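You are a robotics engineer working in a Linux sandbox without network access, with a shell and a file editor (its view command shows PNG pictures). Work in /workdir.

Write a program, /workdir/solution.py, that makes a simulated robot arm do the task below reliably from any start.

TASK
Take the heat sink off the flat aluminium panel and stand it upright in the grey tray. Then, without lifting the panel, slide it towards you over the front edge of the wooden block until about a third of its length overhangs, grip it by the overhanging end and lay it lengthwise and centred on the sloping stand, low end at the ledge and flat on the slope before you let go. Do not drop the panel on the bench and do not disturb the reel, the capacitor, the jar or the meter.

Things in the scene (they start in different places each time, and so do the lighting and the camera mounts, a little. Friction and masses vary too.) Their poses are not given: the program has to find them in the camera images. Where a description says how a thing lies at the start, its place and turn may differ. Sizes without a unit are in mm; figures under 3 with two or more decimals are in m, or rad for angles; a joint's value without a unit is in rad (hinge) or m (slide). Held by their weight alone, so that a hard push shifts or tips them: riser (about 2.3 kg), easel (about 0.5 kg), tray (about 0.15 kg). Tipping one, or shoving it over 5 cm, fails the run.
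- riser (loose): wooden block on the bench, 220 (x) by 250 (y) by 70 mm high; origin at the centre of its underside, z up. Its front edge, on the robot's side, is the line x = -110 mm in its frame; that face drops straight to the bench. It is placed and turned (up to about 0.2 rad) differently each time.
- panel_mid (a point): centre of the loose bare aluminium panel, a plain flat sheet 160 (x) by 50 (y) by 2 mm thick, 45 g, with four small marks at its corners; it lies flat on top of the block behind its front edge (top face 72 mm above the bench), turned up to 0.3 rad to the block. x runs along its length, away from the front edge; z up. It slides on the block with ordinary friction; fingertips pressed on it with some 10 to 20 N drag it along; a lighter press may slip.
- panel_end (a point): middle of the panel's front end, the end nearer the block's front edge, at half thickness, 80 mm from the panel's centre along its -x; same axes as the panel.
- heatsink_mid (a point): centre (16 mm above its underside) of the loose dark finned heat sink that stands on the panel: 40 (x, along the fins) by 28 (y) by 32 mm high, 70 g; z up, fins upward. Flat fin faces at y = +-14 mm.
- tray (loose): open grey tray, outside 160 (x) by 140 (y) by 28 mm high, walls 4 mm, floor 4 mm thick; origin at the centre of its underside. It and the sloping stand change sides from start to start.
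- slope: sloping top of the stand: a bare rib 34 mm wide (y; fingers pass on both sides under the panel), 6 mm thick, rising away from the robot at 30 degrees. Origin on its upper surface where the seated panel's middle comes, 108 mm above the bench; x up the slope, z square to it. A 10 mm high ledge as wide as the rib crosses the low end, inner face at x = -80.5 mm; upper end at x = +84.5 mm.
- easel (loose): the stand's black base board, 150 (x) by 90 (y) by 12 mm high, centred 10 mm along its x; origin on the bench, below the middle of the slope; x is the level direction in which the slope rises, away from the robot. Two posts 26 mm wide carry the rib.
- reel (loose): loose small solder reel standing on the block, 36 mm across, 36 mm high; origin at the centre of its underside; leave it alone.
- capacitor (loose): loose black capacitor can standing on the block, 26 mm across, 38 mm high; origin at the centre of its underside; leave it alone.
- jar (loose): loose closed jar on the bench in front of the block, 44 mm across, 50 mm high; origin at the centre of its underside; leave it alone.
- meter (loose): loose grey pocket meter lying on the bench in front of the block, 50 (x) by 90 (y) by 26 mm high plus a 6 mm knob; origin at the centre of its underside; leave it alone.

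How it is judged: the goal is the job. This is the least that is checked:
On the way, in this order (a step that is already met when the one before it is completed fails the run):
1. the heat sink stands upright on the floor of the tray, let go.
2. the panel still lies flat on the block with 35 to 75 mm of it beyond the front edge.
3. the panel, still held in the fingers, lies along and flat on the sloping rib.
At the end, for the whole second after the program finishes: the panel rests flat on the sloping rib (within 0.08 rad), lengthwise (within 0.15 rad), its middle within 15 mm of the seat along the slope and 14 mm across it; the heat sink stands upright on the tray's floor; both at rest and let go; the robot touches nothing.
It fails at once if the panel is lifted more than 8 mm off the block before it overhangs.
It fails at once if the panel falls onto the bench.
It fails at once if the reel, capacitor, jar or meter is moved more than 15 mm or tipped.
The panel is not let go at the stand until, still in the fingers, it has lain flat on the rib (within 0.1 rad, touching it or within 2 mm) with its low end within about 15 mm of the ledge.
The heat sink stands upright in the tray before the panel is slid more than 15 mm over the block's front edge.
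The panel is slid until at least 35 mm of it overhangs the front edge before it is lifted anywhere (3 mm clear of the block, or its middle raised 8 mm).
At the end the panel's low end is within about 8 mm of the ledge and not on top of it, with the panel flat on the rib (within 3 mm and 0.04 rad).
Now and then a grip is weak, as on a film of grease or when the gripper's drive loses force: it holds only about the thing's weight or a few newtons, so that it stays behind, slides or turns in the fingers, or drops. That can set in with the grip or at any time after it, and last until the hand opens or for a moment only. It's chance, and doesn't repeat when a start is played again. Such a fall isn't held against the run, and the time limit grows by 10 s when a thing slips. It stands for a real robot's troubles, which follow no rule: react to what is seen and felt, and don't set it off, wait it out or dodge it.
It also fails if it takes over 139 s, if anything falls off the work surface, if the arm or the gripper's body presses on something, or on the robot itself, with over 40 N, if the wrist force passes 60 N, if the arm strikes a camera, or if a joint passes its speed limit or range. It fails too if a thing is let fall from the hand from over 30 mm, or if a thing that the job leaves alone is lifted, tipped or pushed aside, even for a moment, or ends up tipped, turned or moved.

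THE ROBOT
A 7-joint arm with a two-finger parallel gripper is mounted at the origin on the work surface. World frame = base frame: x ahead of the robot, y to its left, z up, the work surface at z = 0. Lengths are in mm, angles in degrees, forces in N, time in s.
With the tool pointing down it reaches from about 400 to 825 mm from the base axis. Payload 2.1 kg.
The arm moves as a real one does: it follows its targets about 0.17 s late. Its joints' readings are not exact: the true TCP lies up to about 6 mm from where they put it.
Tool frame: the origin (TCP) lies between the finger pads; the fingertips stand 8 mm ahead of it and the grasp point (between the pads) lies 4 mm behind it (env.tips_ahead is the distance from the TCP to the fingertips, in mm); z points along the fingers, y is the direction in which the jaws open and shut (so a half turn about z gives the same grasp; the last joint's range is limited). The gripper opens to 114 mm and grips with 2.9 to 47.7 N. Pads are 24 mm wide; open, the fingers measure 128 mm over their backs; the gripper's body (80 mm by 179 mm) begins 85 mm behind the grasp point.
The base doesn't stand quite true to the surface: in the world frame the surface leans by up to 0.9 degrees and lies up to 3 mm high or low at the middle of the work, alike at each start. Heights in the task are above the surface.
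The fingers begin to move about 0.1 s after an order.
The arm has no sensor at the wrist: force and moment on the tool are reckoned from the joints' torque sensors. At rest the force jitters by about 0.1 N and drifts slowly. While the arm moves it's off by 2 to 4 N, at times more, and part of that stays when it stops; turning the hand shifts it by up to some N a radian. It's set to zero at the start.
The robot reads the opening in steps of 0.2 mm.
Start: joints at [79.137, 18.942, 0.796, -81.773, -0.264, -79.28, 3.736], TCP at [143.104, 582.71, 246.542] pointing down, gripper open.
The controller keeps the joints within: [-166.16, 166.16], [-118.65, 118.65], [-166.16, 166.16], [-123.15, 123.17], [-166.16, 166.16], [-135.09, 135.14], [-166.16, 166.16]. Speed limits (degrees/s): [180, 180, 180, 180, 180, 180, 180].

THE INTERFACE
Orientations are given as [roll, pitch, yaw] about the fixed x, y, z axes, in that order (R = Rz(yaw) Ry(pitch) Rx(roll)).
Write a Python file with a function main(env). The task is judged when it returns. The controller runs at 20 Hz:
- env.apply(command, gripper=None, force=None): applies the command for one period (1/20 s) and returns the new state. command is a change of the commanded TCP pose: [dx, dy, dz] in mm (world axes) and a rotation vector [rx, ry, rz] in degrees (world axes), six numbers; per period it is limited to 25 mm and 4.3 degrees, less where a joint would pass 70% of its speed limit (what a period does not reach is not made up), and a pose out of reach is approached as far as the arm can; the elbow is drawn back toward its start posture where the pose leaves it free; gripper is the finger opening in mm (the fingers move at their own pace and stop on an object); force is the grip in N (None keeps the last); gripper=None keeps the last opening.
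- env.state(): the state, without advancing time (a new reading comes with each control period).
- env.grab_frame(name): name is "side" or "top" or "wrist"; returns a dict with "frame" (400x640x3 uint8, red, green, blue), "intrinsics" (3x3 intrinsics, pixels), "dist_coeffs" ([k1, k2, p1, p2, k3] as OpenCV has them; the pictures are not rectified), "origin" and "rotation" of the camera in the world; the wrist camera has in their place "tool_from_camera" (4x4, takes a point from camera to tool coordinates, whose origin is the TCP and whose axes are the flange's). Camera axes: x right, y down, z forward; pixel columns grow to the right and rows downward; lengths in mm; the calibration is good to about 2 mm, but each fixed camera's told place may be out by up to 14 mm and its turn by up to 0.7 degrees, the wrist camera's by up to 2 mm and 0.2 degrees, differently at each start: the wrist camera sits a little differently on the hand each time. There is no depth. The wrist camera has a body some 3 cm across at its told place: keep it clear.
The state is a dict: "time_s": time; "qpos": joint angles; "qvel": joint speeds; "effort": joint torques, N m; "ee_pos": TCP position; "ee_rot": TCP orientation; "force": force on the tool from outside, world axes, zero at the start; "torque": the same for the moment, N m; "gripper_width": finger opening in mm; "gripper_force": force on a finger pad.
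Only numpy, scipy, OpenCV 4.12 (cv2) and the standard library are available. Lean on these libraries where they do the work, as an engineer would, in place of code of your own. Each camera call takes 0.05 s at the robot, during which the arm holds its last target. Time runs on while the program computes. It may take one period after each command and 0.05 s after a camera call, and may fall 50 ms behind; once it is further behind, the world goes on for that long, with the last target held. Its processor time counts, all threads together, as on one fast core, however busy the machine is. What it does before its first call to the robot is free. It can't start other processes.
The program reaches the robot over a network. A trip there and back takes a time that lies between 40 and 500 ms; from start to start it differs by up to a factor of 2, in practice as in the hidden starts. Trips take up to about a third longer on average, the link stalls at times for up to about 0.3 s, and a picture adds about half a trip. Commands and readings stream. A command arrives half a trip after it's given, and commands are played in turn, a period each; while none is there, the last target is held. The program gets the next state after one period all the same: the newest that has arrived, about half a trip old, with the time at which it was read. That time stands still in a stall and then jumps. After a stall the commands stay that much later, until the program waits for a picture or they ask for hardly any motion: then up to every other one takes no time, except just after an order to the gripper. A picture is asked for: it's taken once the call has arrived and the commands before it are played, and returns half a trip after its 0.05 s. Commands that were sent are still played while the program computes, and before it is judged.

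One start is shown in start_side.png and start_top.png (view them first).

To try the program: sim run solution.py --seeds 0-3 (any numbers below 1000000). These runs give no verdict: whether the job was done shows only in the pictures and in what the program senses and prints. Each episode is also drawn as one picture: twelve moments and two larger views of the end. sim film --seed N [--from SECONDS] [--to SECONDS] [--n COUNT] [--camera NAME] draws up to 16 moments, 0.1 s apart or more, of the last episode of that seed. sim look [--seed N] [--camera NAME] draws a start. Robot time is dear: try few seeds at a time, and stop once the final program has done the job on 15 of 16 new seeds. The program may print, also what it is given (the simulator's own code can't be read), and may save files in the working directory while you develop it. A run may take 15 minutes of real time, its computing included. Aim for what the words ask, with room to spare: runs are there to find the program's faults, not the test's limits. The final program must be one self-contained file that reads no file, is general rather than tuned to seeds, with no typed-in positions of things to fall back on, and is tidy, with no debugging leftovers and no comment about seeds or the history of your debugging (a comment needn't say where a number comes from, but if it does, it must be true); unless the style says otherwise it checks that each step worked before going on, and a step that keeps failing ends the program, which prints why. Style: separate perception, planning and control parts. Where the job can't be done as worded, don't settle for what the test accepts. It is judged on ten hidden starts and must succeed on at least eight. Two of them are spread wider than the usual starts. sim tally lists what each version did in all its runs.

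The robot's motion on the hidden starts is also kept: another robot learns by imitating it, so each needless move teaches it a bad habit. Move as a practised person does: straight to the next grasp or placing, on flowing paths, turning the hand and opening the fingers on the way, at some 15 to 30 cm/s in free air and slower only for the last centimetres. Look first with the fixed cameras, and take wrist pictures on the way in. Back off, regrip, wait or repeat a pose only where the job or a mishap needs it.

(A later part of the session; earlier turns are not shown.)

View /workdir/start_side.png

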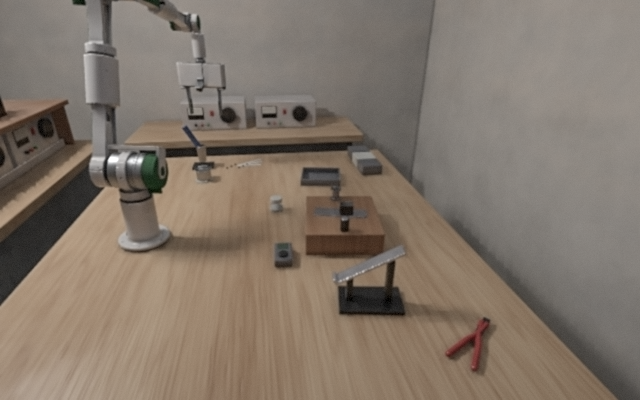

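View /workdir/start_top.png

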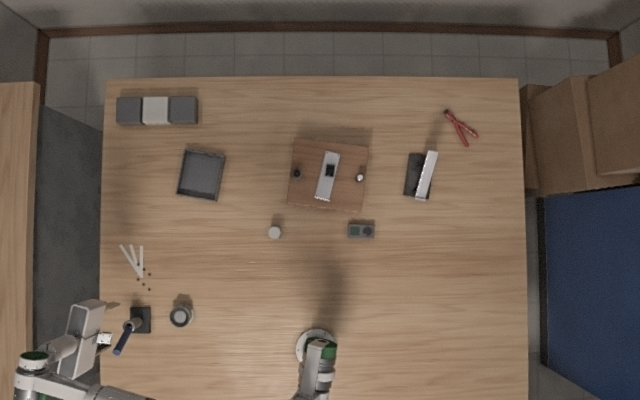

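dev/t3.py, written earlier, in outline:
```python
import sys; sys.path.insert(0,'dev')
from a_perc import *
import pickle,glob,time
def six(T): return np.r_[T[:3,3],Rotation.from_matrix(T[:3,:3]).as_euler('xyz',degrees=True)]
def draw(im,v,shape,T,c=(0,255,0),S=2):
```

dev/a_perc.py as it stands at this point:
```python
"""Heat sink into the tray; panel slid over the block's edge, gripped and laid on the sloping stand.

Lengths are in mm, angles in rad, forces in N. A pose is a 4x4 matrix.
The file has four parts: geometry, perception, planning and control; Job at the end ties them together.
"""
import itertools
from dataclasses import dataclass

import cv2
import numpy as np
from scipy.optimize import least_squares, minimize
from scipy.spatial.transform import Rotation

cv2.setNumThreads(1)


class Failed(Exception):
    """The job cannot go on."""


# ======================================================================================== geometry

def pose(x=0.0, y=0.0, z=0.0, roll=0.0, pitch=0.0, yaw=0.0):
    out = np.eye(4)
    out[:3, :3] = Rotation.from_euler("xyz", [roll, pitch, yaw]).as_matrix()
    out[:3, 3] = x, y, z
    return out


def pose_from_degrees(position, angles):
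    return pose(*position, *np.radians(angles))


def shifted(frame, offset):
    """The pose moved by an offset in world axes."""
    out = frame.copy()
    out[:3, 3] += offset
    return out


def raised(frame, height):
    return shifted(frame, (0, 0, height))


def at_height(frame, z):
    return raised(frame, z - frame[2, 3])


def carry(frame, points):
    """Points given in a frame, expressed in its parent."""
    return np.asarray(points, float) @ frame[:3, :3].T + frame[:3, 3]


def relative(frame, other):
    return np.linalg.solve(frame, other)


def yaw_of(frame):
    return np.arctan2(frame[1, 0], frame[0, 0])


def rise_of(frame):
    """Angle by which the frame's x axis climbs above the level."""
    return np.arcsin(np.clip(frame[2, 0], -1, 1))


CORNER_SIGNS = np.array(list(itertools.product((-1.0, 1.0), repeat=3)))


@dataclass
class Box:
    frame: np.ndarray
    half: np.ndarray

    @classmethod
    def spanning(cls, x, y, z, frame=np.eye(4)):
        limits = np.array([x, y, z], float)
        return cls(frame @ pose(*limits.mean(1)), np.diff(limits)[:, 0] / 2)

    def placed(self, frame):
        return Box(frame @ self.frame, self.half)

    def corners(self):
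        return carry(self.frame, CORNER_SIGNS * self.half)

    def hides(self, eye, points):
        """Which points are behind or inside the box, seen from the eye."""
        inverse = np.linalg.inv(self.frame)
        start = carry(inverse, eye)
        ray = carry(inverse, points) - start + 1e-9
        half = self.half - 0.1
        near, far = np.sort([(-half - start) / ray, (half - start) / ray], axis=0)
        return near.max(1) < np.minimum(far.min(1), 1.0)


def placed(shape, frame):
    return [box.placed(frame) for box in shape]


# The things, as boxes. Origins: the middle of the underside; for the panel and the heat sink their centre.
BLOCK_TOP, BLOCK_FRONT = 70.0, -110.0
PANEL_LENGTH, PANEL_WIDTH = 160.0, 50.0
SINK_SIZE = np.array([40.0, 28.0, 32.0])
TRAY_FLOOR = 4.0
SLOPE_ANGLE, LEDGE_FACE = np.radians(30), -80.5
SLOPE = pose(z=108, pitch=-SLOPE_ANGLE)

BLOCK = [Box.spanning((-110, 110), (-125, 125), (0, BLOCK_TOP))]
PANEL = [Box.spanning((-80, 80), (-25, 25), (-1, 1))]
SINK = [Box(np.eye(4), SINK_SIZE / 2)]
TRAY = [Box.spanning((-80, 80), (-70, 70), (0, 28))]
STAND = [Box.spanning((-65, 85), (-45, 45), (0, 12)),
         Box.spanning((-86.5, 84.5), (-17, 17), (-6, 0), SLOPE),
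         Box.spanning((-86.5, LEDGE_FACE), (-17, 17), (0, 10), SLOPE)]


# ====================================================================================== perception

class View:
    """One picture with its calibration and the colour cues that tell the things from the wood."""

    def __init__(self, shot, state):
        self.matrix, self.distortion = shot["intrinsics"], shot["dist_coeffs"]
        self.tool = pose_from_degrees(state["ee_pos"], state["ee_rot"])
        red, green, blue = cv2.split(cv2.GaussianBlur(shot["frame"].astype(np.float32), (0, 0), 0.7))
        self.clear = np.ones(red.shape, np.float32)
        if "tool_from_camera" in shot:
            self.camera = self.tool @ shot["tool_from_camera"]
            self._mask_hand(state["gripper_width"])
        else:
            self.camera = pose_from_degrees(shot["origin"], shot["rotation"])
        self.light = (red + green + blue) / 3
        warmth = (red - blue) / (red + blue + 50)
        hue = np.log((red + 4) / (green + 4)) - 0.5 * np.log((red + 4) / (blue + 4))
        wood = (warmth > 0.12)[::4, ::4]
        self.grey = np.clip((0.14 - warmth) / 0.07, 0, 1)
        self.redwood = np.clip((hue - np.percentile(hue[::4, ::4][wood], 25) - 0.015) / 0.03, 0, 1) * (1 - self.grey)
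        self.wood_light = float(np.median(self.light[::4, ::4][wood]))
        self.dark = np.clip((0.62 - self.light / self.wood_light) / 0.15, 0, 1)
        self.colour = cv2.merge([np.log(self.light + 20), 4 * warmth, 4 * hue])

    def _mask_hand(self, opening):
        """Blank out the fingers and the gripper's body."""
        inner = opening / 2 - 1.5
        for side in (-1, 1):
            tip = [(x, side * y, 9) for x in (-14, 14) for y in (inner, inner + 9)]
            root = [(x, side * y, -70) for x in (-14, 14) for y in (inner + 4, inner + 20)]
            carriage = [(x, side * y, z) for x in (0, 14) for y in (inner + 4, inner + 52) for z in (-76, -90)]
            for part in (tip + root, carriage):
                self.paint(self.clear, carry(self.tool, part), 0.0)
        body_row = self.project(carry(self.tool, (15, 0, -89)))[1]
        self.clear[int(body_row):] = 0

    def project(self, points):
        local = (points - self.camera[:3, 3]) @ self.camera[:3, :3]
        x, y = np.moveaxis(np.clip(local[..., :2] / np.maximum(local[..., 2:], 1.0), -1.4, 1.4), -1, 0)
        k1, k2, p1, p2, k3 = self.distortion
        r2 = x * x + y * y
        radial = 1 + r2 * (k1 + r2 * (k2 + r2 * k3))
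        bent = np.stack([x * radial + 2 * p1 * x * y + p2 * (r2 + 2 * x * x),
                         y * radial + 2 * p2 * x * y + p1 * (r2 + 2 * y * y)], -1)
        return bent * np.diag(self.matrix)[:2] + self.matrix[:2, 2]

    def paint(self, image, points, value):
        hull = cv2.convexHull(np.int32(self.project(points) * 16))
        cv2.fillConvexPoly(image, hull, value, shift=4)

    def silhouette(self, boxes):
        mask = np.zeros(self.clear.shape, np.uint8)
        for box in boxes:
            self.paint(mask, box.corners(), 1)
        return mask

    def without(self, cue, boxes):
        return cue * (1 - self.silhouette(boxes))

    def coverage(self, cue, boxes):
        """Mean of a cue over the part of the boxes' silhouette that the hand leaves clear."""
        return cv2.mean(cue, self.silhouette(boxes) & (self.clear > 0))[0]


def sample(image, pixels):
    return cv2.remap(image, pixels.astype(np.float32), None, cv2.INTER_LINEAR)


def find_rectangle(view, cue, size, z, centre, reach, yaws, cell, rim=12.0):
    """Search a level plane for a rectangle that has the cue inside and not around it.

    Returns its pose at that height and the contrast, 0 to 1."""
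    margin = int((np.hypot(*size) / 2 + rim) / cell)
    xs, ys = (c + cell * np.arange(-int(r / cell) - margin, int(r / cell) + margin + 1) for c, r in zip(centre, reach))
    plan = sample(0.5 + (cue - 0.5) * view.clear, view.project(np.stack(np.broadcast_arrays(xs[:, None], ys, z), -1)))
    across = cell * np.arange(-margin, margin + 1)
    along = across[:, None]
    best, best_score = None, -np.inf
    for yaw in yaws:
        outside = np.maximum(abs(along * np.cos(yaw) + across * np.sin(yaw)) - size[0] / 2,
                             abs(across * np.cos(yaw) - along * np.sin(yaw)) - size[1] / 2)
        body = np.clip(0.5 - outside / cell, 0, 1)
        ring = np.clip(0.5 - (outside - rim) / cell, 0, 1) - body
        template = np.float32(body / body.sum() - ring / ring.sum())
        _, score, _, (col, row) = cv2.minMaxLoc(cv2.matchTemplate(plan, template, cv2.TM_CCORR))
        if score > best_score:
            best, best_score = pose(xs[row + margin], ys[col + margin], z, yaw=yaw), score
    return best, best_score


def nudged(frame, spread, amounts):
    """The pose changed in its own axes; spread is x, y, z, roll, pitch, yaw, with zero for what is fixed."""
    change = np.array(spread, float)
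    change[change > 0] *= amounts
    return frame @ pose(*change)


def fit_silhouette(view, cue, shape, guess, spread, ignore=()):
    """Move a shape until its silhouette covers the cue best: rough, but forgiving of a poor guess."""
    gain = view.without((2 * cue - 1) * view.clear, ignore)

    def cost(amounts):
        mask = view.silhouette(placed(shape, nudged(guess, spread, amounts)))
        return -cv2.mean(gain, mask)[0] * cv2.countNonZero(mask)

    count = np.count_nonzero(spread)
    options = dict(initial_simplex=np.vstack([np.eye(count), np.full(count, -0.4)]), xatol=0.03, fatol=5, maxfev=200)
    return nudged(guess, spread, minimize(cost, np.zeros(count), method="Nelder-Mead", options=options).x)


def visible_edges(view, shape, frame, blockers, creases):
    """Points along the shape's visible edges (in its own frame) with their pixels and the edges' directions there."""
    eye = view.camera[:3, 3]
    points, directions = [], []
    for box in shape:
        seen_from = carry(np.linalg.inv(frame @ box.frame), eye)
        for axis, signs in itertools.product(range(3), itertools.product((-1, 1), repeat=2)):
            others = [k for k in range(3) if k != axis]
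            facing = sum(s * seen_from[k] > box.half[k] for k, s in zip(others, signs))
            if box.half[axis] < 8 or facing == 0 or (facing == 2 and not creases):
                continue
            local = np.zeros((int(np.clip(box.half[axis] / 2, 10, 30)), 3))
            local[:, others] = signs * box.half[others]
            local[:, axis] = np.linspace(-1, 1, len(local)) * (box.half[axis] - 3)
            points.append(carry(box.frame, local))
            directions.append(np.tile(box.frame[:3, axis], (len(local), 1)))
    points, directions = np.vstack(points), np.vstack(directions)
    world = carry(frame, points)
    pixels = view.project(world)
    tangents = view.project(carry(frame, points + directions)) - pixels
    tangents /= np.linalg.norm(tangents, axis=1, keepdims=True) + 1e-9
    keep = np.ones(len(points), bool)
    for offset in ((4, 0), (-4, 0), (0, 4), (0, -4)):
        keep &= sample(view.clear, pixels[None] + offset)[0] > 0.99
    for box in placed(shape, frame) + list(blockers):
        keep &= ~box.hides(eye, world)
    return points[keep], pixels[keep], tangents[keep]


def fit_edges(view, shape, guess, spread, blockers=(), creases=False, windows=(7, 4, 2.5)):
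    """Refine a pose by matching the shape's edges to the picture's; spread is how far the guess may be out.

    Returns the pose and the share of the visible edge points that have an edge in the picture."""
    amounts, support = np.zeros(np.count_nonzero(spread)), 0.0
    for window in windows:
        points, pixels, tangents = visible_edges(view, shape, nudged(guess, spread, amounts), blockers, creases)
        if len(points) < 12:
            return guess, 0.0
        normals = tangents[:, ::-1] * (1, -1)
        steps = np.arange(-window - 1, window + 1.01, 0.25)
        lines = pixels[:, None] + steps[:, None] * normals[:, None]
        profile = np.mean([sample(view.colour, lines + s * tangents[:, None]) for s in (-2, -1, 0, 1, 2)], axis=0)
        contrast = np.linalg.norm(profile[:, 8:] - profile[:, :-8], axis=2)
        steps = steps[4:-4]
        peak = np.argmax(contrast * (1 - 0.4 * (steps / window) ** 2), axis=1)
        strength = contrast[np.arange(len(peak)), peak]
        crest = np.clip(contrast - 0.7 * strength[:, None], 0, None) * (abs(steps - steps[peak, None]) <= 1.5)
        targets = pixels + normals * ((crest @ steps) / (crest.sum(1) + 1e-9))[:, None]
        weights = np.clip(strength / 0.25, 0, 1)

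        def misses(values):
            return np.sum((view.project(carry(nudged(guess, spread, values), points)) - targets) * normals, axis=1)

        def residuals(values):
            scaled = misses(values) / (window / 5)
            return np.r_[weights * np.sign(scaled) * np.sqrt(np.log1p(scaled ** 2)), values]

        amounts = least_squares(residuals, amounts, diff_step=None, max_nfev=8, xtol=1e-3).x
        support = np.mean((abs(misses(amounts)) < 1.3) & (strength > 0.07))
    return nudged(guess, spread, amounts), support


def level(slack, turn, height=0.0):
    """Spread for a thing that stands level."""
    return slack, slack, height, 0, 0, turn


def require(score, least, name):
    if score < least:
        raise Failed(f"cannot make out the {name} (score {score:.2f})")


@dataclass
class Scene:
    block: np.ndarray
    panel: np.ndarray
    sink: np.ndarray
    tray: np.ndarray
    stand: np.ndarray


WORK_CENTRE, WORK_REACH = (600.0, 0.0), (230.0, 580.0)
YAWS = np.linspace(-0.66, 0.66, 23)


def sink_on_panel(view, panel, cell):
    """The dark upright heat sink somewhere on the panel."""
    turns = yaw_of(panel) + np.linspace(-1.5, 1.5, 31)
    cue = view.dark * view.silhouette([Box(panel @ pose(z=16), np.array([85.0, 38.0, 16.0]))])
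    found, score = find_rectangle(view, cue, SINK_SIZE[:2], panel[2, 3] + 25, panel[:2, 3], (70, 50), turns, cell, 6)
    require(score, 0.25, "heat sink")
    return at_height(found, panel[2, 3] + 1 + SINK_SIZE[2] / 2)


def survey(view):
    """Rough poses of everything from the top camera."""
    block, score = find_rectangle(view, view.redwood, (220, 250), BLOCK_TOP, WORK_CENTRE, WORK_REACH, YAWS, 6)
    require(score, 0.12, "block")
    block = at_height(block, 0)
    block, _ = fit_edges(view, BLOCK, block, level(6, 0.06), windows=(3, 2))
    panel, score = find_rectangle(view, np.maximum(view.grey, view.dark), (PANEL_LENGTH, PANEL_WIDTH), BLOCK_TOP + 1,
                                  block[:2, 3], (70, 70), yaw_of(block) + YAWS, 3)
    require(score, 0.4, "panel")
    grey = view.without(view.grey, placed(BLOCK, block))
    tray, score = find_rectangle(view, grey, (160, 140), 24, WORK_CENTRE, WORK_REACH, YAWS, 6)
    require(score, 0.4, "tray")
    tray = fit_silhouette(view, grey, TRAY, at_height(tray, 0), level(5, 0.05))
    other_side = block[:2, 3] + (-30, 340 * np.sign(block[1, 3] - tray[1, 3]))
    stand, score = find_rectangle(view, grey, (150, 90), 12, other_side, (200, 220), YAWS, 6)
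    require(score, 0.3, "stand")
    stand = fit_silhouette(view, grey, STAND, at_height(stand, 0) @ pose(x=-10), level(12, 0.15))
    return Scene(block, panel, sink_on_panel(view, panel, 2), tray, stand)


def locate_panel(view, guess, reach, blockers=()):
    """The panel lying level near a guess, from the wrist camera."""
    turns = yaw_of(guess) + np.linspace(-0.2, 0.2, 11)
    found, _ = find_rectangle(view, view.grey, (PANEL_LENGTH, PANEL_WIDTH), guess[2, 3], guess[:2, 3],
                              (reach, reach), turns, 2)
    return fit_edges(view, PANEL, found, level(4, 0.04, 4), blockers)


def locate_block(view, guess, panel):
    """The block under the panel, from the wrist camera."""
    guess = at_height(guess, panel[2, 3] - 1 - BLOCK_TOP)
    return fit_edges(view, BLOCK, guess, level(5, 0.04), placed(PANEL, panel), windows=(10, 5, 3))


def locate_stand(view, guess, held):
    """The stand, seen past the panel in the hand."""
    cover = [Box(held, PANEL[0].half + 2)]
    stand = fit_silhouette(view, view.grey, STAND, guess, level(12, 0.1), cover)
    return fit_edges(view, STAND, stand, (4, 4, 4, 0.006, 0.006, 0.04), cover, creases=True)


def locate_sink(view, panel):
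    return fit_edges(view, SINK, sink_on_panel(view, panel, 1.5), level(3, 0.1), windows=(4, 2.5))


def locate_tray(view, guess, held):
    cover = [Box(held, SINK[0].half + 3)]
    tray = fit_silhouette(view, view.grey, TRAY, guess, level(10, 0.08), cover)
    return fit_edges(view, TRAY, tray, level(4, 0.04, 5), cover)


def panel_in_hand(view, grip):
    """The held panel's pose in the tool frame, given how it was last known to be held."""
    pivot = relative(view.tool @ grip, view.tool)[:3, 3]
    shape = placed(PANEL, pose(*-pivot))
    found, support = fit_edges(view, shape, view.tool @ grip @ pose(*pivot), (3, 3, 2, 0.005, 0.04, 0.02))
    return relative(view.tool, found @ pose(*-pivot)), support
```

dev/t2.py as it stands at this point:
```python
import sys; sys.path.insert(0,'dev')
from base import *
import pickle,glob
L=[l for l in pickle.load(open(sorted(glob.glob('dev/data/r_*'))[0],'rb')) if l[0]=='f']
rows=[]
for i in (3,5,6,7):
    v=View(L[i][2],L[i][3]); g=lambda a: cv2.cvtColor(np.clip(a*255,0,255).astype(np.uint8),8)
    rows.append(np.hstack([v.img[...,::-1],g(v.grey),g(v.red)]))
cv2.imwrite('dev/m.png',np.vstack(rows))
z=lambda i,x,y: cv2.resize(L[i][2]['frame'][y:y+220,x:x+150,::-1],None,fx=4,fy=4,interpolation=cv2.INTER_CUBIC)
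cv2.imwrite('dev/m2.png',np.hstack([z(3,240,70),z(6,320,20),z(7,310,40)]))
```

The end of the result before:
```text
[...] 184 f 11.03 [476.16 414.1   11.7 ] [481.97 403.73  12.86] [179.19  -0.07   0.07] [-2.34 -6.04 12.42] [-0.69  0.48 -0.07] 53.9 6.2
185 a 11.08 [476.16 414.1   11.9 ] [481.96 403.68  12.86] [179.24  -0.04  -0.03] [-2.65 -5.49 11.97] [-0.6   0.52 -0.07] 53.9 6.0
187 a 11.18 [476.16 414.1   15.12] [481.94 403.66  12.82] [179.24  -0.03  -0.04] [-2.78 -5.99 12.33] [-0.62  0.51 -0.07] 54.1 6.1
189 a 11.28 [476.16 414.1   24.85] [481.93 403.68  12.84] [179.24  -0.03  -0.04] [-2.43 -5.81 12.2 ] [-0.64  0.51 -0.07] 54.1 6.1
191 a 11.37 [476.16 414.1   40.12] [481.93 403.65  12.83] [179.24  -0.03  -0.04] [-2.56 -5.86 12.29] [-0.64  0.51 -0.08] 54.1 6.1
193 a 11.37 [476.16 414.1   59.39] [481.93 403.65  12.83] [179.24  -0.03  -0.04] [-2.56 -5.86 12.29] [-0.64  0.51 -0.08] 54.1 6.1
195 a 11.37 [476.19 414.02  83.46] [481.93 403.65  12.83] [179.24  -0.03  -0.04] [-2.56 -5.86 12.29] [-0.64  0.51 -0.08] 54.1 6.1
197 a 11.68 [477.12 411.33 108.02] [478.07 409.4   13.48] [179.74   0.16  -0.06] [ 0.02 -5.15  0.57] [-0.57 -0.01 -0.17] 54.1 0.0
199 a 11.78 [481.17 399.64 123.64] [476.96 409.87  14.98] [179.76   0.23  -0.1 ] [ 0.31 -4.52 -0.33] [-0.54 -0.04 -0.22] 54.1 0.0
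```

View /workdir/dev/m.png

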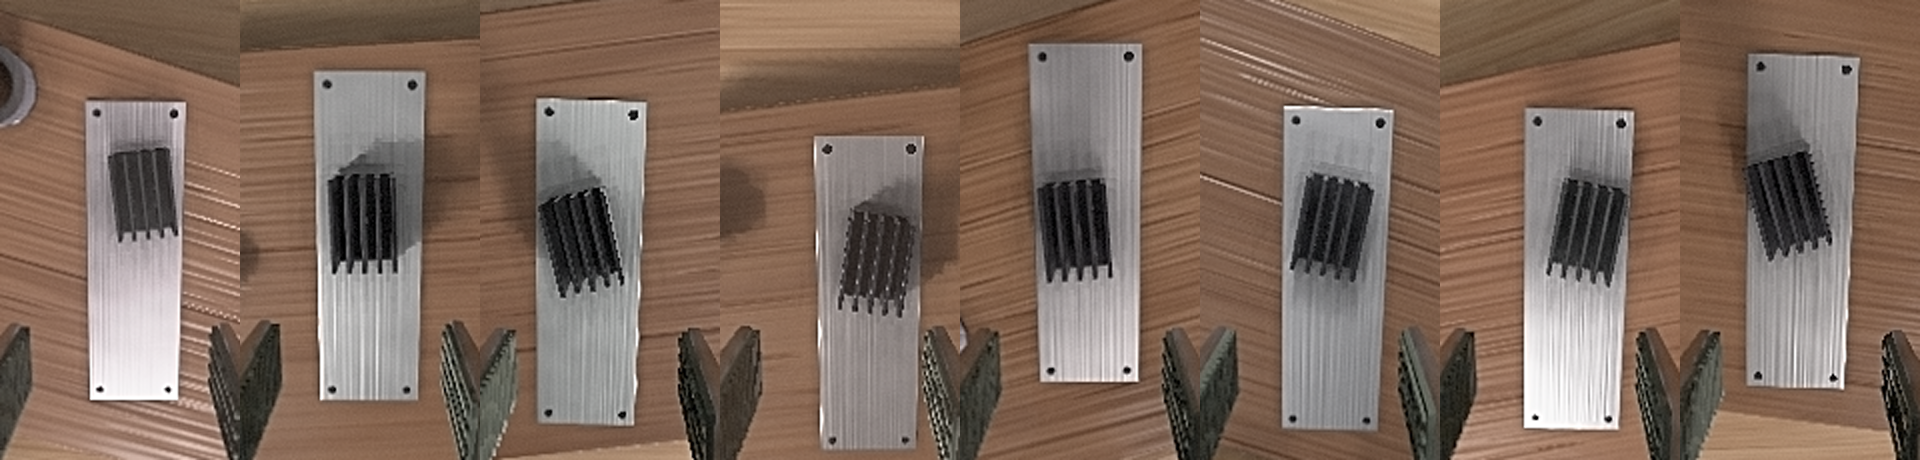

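```bash
cd /workdir; python3 - <<'E'
s=open('dev/a_perc.py').read()
# cues
a=s.index("        self.light = (red"); b=s.index("    def _mask_hand")
s=s[:a]+'''        self.light = np.log((red + green + blue) / 3 + 20)
        warmth = (red - blue) / (red + blue + 50)
        hue = np.log((red + 4) / (green + 4)) - 0.5 * np.log((red + 4) / (blue + 4))
        bench_hue = np.percentile(hue[::4, ::4][warmth[::4, ::4] > 0.12], 25)
        self.grey = np.clip((0.14 - warmth) / 0.07, 0, 1)
        self.redwood = np.clip((hue - bench_hue - 0.015) / 0.03, 0, 1) * (1 - self.grey)
        self.colour = cv2.merge([self.light, 4 * warmth, 4 * hue])

'''+s[b:]
a=s.index("    def coverage"); b=s.index("def nudged")
s=s[:a].rstrip()+'''


def sample(image, pixels):
    return cv2.remap(image, pixels.astype(np.float32), None, cv2.INTER_LINEAR, borderMode=cv2.BORDER_REPLICATE)


class Plan:
    """A level patch of the world, resampled from a picture, in which patterns are searched for."""

    def __init__(self, view, centre, reach, cell, pattern_radius):
        margin = int(pattern_radius / cell)
        xs, ys = (c + cell * np.arange(-int(r / cell) - margin, int(r / cell) + margin + 1)
                  for c, r in zip(centre, reach))
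        self.points = np.stack(np.broadcast_arrays(xs[:, None], ys, centre[2]), -1)
        self.pixels = view.project(self.points)
        self.margin, self.cell = margin, cell

    def axes(self, yaw):
        """Coordinates along and across a pattern that is turned by yaw."""
        y = self.cell * np.arange(-self.margin, self.margin + 1)
        x = y[:, None]
        return x * np.cos(yaw) + y * np.sin(yaw), y * np.cos(yaw) - x * np.sin(yaw)

    def best(self, yaws, scores):
        """The pose and score of the best match; scores(along, across) gives the map for one turn."""
        peaks = [cv2.minMaxLoc(scores(*self.axes(yaw))) for yaw in yaws]
        index = int(np.argmax([peak[1] for peak in peaks]))
        _, score, _, (col, row) = peaks[index]
        return pose(*self.points[row + self.margin, col + self.margin], yaw=yaws[index]), score


def correlate(image, pattern):
    return cv2.matchTemplate(image, np.float32(pattern), cv2.TM_CCORR)


def find_rectangle(view, cue, size, centre, reach, yaws, cell, rim=12.0):
    """The level rectangle that best has the cue inside and not around it, and that contrast (0 to 1)."""
    plan = Plan(view, centre, reach, cell, np.hypot(*size) / 2 + rim)
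    image = sample(0.5 + (cue - 0.5) * view.clear, plan.pixels)

    def scores(along, across):
        outside = np.maximum(abs(along) - size[0] / 2, abs(across) - size[1] / 2)
        body = np.clip(0.5 - outside / cell, 0, 1)
        ring = np.clip(0.5 - (outside - rim) / cell, 0, 1) - body
        return correlate(image, body / body.sum() - ring / ring.sum())

    return plan.best(yaws, scores)


def find_fins(view, centre, reach, yaws):
    """The place that best shows the stripes of the heat sink's fins from above, and their depth of contrast."""
    plan = Plan(view, centre, reach, 1.3, 27)
    stripes = np.clip(view.light - cv2.GaussianBlur(view.light, (0, 0), 3), -0.12, 0.12)
    image = sample(stripes * view.clear, plan.pixels)

    def scores(along, across):
        window = np.clip(SINK_SIZE[0] / 2 + 1 - abs(along), 0, 2) * np.clip(SINK_SIZE[1] / 2 + 2 - abs(across), 0, 2)
        phase = 2 * np.pi * across / FIN_PITCH
        return np.hypot(*(correlate(image, window * wave(phase) / window.sum()) for wave in (np.cos, np.sin)))

    return plan.best(yaws, scores)


'''+s[b:]
s=s.replace("TRAY_FLOOR = 4.0","FIN_PITCH = 6.5\nTRAY_FLOOR = 4.0")
s=s.replace("creases=False, windows=(7, 4, 2.5)):","creases=False, windows=(7, 4, 2.5), channels=slice(3)):")
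s=s.replace("profile[:, 8:] - profile[:, :-8], axis=2","profile[:, 8:, channels] - profile[:, :-8, channels], axis=2")
s=s.replace("diff_step=None, ","")
s=s[:s.index("@dataclass\nclass Scene")]
s+='''@dataclass
class Scene:
    block: np.ndarray
    panel: np.ndarray
    tray: np.ndarray
    stand: np.ndarray
    sink: np.ndarray = None


WORK_MIDDLE, WORK_REACH = 600.0, (240.0, 580.0)  # the part of the bench that the arm serves
YAWS = np.linspace(-0.66, 0.66, 23)
ANY_YAW = np.linspace(-np.pi / 2, np.pi / 2, 32, endpoint=False)
PANEL_SIZE = (PANEL_LENGTH, PANEL_WIDTH)


def survey(view):
    """Rough poses of the large things from the top camera."""
    block, score = find_rectangle(view, view.redwood, (220, 250), (WORK_MIDDLE, 0, BLOCK_TOP), WORK_REACH, YAWS, 6)
    require(score, 0.12, "block")
    panel, score = find_rectangle(view, view.grey, PANEL_SIZE, block[:3, 3] + (0, 0, 1), (70, 70),
                                  yaw_of(block) + YAWS, 3)
    require(score, 0.35, "panel")
    block, _ = fit_edges(view, BLOCK, at_height(block, 0), level(6, 0.06), windows=(3, 2))
    grey = view.without(view.grey, placed(BLOCK, block))
    tray, score = find_rectangle(view, grey, (160, 140), (WORK_MIDDLE, 0, 24), WORK_REACH, YAWS, 6)
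    require(score, 0.4, "tray")
    tray = fit_silhouette(view, grey, TRAY, at_height(tray, 0), level(5, 0.05))
    other_side = (WORK_MIDDLE - 30, 370 * np.sign(block[1, 3] - tray[1, 3]), 12)
    stand, score = find_rectangle(view, grey, (150, 90), other_side, (200, 220), YAWS, 6)
    require(score, 0.3, "stand")
    stand = fit_silhouette(view, grey, STAND, at_height(stand, 0) @ pose(x=-10), level(12, 0.15))
    return Scene(block, panel, tray, stand)


def locate_panel(view, guess, reach):
    """The panel lying level near a guess."""
    turns = yaw_of(guess) + np.linspace(-0.24, 0.24, 13)
    found, _ = find_rectangle(view, view.grey, PANEL_SIZE, guess[:3, 3], (reach, reach), turns, 2)
    return fit_edges(view, PANEL, found, level(4, 0.04, 4))


def locate_block(view, guess, panel):
    """The block under the panel."""
    guess = at_height(guess, panel[2, 3] - 1 - BLOCK_TOP)
    return fit_edges(view, BLOCK, guess, level(5, 0.04, 3), placed(PANEL, panel), windows=(10, 5, 3))


def locate_sink(view, floor, reach, yaws):
    """The heat sink standing upright near a point of the surface under it; with its fins' contrast and edge support."""
    top, contrast = find_fins(view, floor + (0, 0, SINK_SIZE[2]), reach, yaws)
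    sink, support = fit_edges(view, SINK, raised(top, -SINK_SIZE[2] / 2), level(4, 0.08), windows=(6, 4, 2.5))
    return sink, contrast, support


def locate_tray(view, guess, held):
    """The tray, seen past the heat sink in the hand. Only colour counts: the rim's inner edge is the brighter one."""
    cover = [Box(held, SINK[0].half + 5)]
    tray = fit_silhouette(view, view.grey, TRAY, guess, level(10, 0.08, 5), cover)
    return fit_edges(view, TRAY, tray, level(4, 0.04, 5), cover, windows=(5, 3), channels=slice(1, 2))


def locate_stand(view, guess, held):
    """The stand, seen past the panel in the hand."""
    cover = [Box(held, PANEL[0].half + 2)]
    stand = fit_silhouette(view, view.grey, STAND, guess, level(12, 0.1), cover)
    return fit_edges(view, STAND, stand, (4, 4, 4, 0.006, 0.006, 0.04), cover, creases=True)


def panel_in_hand(view, held, turns=(0.0,)):
    """The held panel's pose in the tool frame; turns are the swings about the pads to try from the last known pose."""
    pivot = np.linalg.inv(held)[:3, 3] * (1, 0, 0)
    shape = placed(PANEL, pose(*-pivot))
    fits = [fit_edges(view, shape, view.tool @ held @ pose(*pivot, pitch=turn), (4, 3, 4, 0.005, 0.06, 0.02))
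            for turn in turns]
    found, support = max(fits, key=lambda fit: fit[1])
    return relative(view.tool, found @ pose(*-pivot)), support
'''
open('dev/a_perc.py','w').write(s)
E
cat > dev/t6.py <<'E'
import sys; sys.path.insert(0,'dev')
from t3 import *
for f in sorted(glob.glob('dev/data/r_*'))[1:]:
    A=pickle.load(open(f,'rb')); L=[l for l in A if l[0]=='f']; V=[View(l[2],l[3]) for l in L]
    sc=survey(V[0]); p,s=locate_panel(V[1],sc.panel,36); off=p[:3,3]-sc.panel[:3,3]; b,s2=locate_block(V[1],shifted(sc.block,off),p)
    t=time.time(); k,c,s3=locate_sink(V[1],p[:3,3]+(0,0,1),(65,45),yaw_of(p)+np.linspace(-.9,.9,19)); t=time.time()-t
    print(f[-10:],'blk',six(b)[[0,1,2,5]],round(s2,2),'sink',six(k)[[0,1,2,5]],round(c,3),round(s3,2),round(t,3))
    tr,s=locate_tray(V[2],shifted(sc.tray,off),V[2].tool)
    k2,c,s3=locate_sink(V[3],np.r_[V[3].tool[:2,3],tr[2,3]+4],(20,20),yaw_of(k)+np.linspace(-.2,.2,5))
    print('   tray',six(tr)[[0,1,2,5]],round(s,2),'in tray',six(k2)[[0,1,2,5]],round(c,3),round(s3,2), 'tcp',V[3].tool[:3,3])
    print('   none', [np.round(locate_sink(V[i],np.r_[V[i].tool[:2,3]+(60,0),z],(100,150),ANY_YAW)[1:],3) for i,z in ((4,70),(4,0),(8,0))])
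E
python3 dev/t6.py
```

```text
834364.pkl blk [683.7    9.92  -7.02  -5.69] 0.86 sink [723.67  19.78  84.79  -2.14] 0.043 0.37 0.027
   tray [ 487.63 -354.81   -7.85   -9.92] 0.99 in tray [ 502.26 -359.88   12.15   -7.8 ] 0.04 0.42 tcp [ 485.94 -360.86    8.17]
   none [array([0.02, 0.47]), array([0.03, 0.47]), array([0.03, 0.73])]
920609.pkl blk [667.67 157.48  -4.27   5.69] 0.92 sink [680.92 159.57  87.34  14.64] 0.036 0.57 0.028
   tray [ 499.53 -235.49   -5.36   -9.02] 0.99 in tray [ 501.18 -234.62   14.64    8.1 ] 0.035 0.67 tcp [ 499.67 -234.69   15.12]
   none [array([0.03, 0.45]), array([0.04, 0.42]), array([0.03, 0.33])]
923792.pkl blk [607.97   5.97  -5.2    5.2 ] 0.8 sink [652.41  15.25  85.57 -10.97] 0.036 0.7 0.025
   tray [ 506.11 -406.72   -5.93  -15.73] 1.0 in tray [ 498.6  -409.14   14.07  -11.51] 0.038 0.72 tcp [ 506.03 -408.73   21.84]
   none [array([0.01, 0.32]), array([0.03, 0.17]), array([0.02, 0.4 ])]
924422.pkl blk [578.57  73.26  -4.13  -3.64] 0.93 sink [604.28  84.32  86.94 -14.48] 0.04 0.62 0.024
   tray [ 666.55 -265.09   -3.6    11.33] 0.99 in tray [ 666.96 -266.13   16.4   -16.16] 0.022 0.7 tcp [ 666.26 -265.62   14.53]
   none [array([0.02, 0.4 ]), array([0.03, 0.3 ]), array([0.03, 0.63])]
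933999.pkl blk [572.13 123.58  -4.45  -7.  ] 0.86 sink [604.36 130.37  87.01  -0.14] 0.031 0.52 0.026
   tray [481.61 412.28  -3.13  -8.52] 1.0 in tray [490.06 423.14  16.87   2.74] 0.028 0.4 tcp [481.97 403.73  12.86]
   none [array([0.02, 0.45]), array([0.03, 0.2 ]), array([0.03, 0.5 ])]
948686.pkl blk [555.16 -38.04  -7.48  -8.87] 0.78 sink [596.03 -48.58  83.83 -31.91] 0.038 0.75 0.02
   tray [479.81 247.69  -4.86  -6.54] 0.99 in tray [480.35 249.28  15.14 -32.74] 0.037 0.67 tcp [479.93 246.09  17.14]
   none [array([0.02, 0.5 ]), array([0.03, 0.47]), array([0.02, 0.44])]
955283.pkl blk [596.95  92.52  -6.11 -11.68] 0.75 sink [601.51  86.31  84.36  12.16] 0.033 0.95 0.024
   tray [ 545.07 -384.26  -10.03   -0.16] 1.0 in tray [ 548.94 -383.87    9.97   10.62] 0.034 0.58 tcp [ 544.71 -383.12   12.19]
   none [array([0.03, 0.27]), array([0.03, 0.52]), array([0.03, 0.68])]
```

```bash
cd /workdir; python3 - <<'E'
s=open('dev/a_perc.py').read()
a=s.index("class Plan:"); b=s.index("def nudged")
s=s[:a]+'''def find_rectangle(view, cue, size, centre, reach, yaws, cell, rim=12.0):
    """Search the level plane through the centre for a rectangle that has the cue inside and not around it.

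    Returns its pose and that contrast, 0 to 1."""
    margin = int((np.hypot(*size) / 2 + rim) / cell)
    xs, ys = (c + cell * np.arange(-int(r / cell) - margin, int(r / cell) + margin + 1) for c, r in zip(centre, reach))
    pixels = view.project(np.stack(np.broadcast_arrays(xs[:, None], ys, centre[2]), -1))
    plan = sample(0.4 + (cue - 0.4) * view.clear, pixels, outside=0.4)
    y = cell * np.arange(-margin, margin + 1)
    x = y[:, None]
    matches = []
    for yaw in yaws:
        beyond = np.maximum(abs(x * np.cos(yaw) + y * np.sin(yaw)) - size[0] / 2,
                            abs(y * np.cos(yaw) - x * np.sin(yaw)) - size[1] / 2)
        body = np.clip(0.5 - beyond / cell, 0, 1)
        ring = np.clip(0.5 - (beyond - rim) / cell, 0, 1) - body
        template = np.float32(body / body.sum() - ring / ring.sum())
        _, score, _, (col, row) = cv2.minMaxLoc(cv2.matchTemplate(plan, template, cv2.TM_CCORR))
        matches.append((score, xs[row + margin], ys[col + margin], yaw))
    score, x, y, yaw = max(matches)
    return pose(x, y, centre[2], yaw=yaw), score


'''+s[b:]
s=s.replace('''def sample(image, pixels):
    return cv2.remap(image, pixels.astype(np.float32), None, cv2.INTER_LINEAR, borderMode=cv2.BORDER_REPLICATE)''','''    def dark_patches(self):
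        """Cue for small things that are darker than their surroundings and not of wood."""
        solid = cv2.blur(cv2.morphologyEx(self.light, cv2.MORPH_OPEN, np.ones((5, 5))), (3, 3))
        depth = cv2.morphologyEx(solid, cv2.MORPH_BLACKHAT, np.ones((75, 75)))
        return np.clip(depth / 0.9, 0, 1) * (0.3 + 0.7 * self.grey)


def sample(image, pixels, outside=0.0):
    return cv2.remap(image, pixels.astype(np.float32), None, cv2.INTER_LINEAR, borderValue=outside)''').replace("self.silhouette(boxes))\n\n\n    def dark","self.silhouette(boxes))\n\n    def dark")
a=s.index("def locate_sink"); b=s.index("def locate_tray")
s=s[:a]+'''def locate_sink(view, cue, floor, reach, yaws):
    """The heat sink near a point of the surface it stands on, and how well it stands out."""
    found, score = find_rectangle(view, cue, SINK_SIZE[:2], floor + (0, 0, 20), reach, yaws, 1.5, rim=7)
    sink = fit_silhouette(view, cue / max(2 * score, 0.2), SINK, at_height(found, floor[2] + SINK_SIZE[2] / 2), level(2, 0.05))
    sink, _ = fit_edges(view, SINK, sink, level(3, 0.1), windows=(4, 2.5))
    return sink, score


def fin_contrast(view, sink):
    """Depth of the stripes that the fins of an upright heat sink show from above."""
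    along, across = np.meshgrid(np.linspace(-14, 14, 15), np.arange(-9.75, 9.7, 0.5), indexing="ij")
    top = np.stack([along, across, np.full_like(along, SINK_SIZE[2] / 2)], -1)
    rows = sample(view.light, view.project(carry(sink, top)))
    waves = np.exp(2j * np.pi * across / FIN_PITCH)
    return np.mean(abs(np.mean(rows * waves, axis=1)))


'''+s[b:]
s=s.replace("    sink = fit_silhouette(view, cue / max(2 * score, 0.2), SINK, at_height(found, floor[2] + SINK_SIZE[2] / 2), level(2, 0.05))\n    sink, _ = fit_edges(view, SINK, sink, level(3, 0.1), windows=(4, 2.5))","    sink, _ = fit_edges(view, SINK, at_height(found, floor[2] + SINK_SIZE[2] / 2), level(3, 0.1), windows=(5, 3))")
open('dev/a_perc.py','w').write(s)
E
cat > dev/t6.py <<'E'
import sys; sys.path.insert(0,'dev')
from t3 import *
R=[[],[]]
for f in sorted(glob.glob('dev/data/r_*'))[1:8]:
    A=pickle.load(open(f,'rb')); L=[l for l in A if l[0]=='f']; V=[View(l[2],l[3]) for l in L]
    sc=survey(V[0]); p,s=locate_panel(V[1],sc.panel,36); off=p[:3,3]-sc.panel[:3,3]; b,s2=locate_block(V[1],shifted(sc.block,off),p)
    t=time.time(); k,c=locate_sink(V[1],V[1].dark_patches(),p[:3,3]+(0,0,1),(65,45),yaw_of(p)+np.linspace(-.9,.9,19)); t=time.time()-t
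    print(f[-10:],'sink',six(k)[[0,1,2,5]],round(c,3),round(fin_contrast(V[1],k),3),round(fin_contrast(V[1],k@pose(yaw=1.57)),3),round(t,3))
    im=big(L[1],V[1]); draw(im,V[1],SINK,k); R[0].append(im[200:480,480:760])
    tr,s=locate_tray(V[2],shifted(sc.tray,off),V[2].tool)
    k2,c=locate_sink(V[3],V[3].dark_patches(),np.r_[V[3].tool[:2,3],tr[2,3]+4],(20,20),yaw_of(k)+np.linspace(-.2,.2,5))
    print('   in tray',six(k2)[[0,1,2,5]],round(c,3),round(fin_contrast(V[3],k2),3),round(fin_contrast(V[3],k2@pose(yaw=1.57)),3), 'tcp',V[3].tool[:3,3])
    im=big(L[3],V[3]); draw(im,V[3],SINK,k2); R[1].append(im[340:620,480:760])
    print('   none', [np.round(locate_sink(V[i],V[i].dark_patches(),np.r_[V[i].tool[:2,3]+(60,0),z],(100,150),ANY_YAW)[1],3) for i,z in ((4,70),(4,0),(8,0))])
cv2.imwrite('dev/m.png',np.vstack([np.hstack(r) for r in R]))
E
python3 dev/t6.py
```

View /workdir/dev/m.png

```text
834364.pkl sink [717.42  19.07  84.79  -7.2 ] 0.643 0.244 0.011 0.018
   in tray [ 492.53 -356.22   12.15    2.86] 0.528 0.137 0.038 tcp [ 485.94 -360.86    8.17]
   none [np.float64(0.242), np.float64(0.213), np.float64(0.369)]
920609.pkl sink [672.31 167.43  87.34  16.15] 0.659 0.123 0.016 0.017
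   in tray [ 501.66 -234.53   14.64    8.03] 0.537 0.164 0.038 tcp [ 499.67 -234.69   15.12]
   none [np.float64(0.432), np.float64(0.209), np.float64(0.276)]
923792.pkl sink [645.2   16.31  85.57 -13.21] 0.63 0.084 0.023 0.019
   in tray [ 510.74 -410.04   14.07   -6.55] 0.49 0.091 0.015 tcp [ 506.03 -408.73   21.84]
   none [np.float64(0.295), np.float64(0.127), np.float64(0.213)]
924422.pkl sink [597.56  85.14  86.94 -15.18] 0.746 0.173 0.015 0.018
   in tray [ 678.36 -268.74   16.4   -14.75] 0.475 0.061 0.02 tcp [ 666.26 -265.62   14.53]
   none [np.float64(0.378), np.float64(0.337), np.float64(0.354)]
933999.pkl sink [597.03 130.28  87.01  -0.46] 0.745 0.115 0.01 0.017
   in tray [480.47 414.19  16.87   0.16] 0.474 0.088 0.014 tcp [481.97 403.73  12.86]
   none [np.float64(0.399), np.float64(0.271), np.float64(0.275)]
948686.pkl sink [590.42 -44.96  83.83 -33.77] 0.734 0.115 0.016 0.02
   in tray [491.75 242.08  15.14 -32.91] 0.305 0.109 0.026 tcp [479.93 246.09  17.14]
   none [np.float64(0.441), np.float64(0.243), np.float64(0.231)]
955283.pkl sink [601.49  86.31  84.36  12.21] 0.748 0.118 0.017 0.018
   in tray [ 556.72 -383.16    9.97    6.29] 0.335 0.099 0.034 tcp [ 544.71 -383.12   12.19]
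   none [np.float64(0.313), np.float64(0.157), np.float64(0.35)]
```

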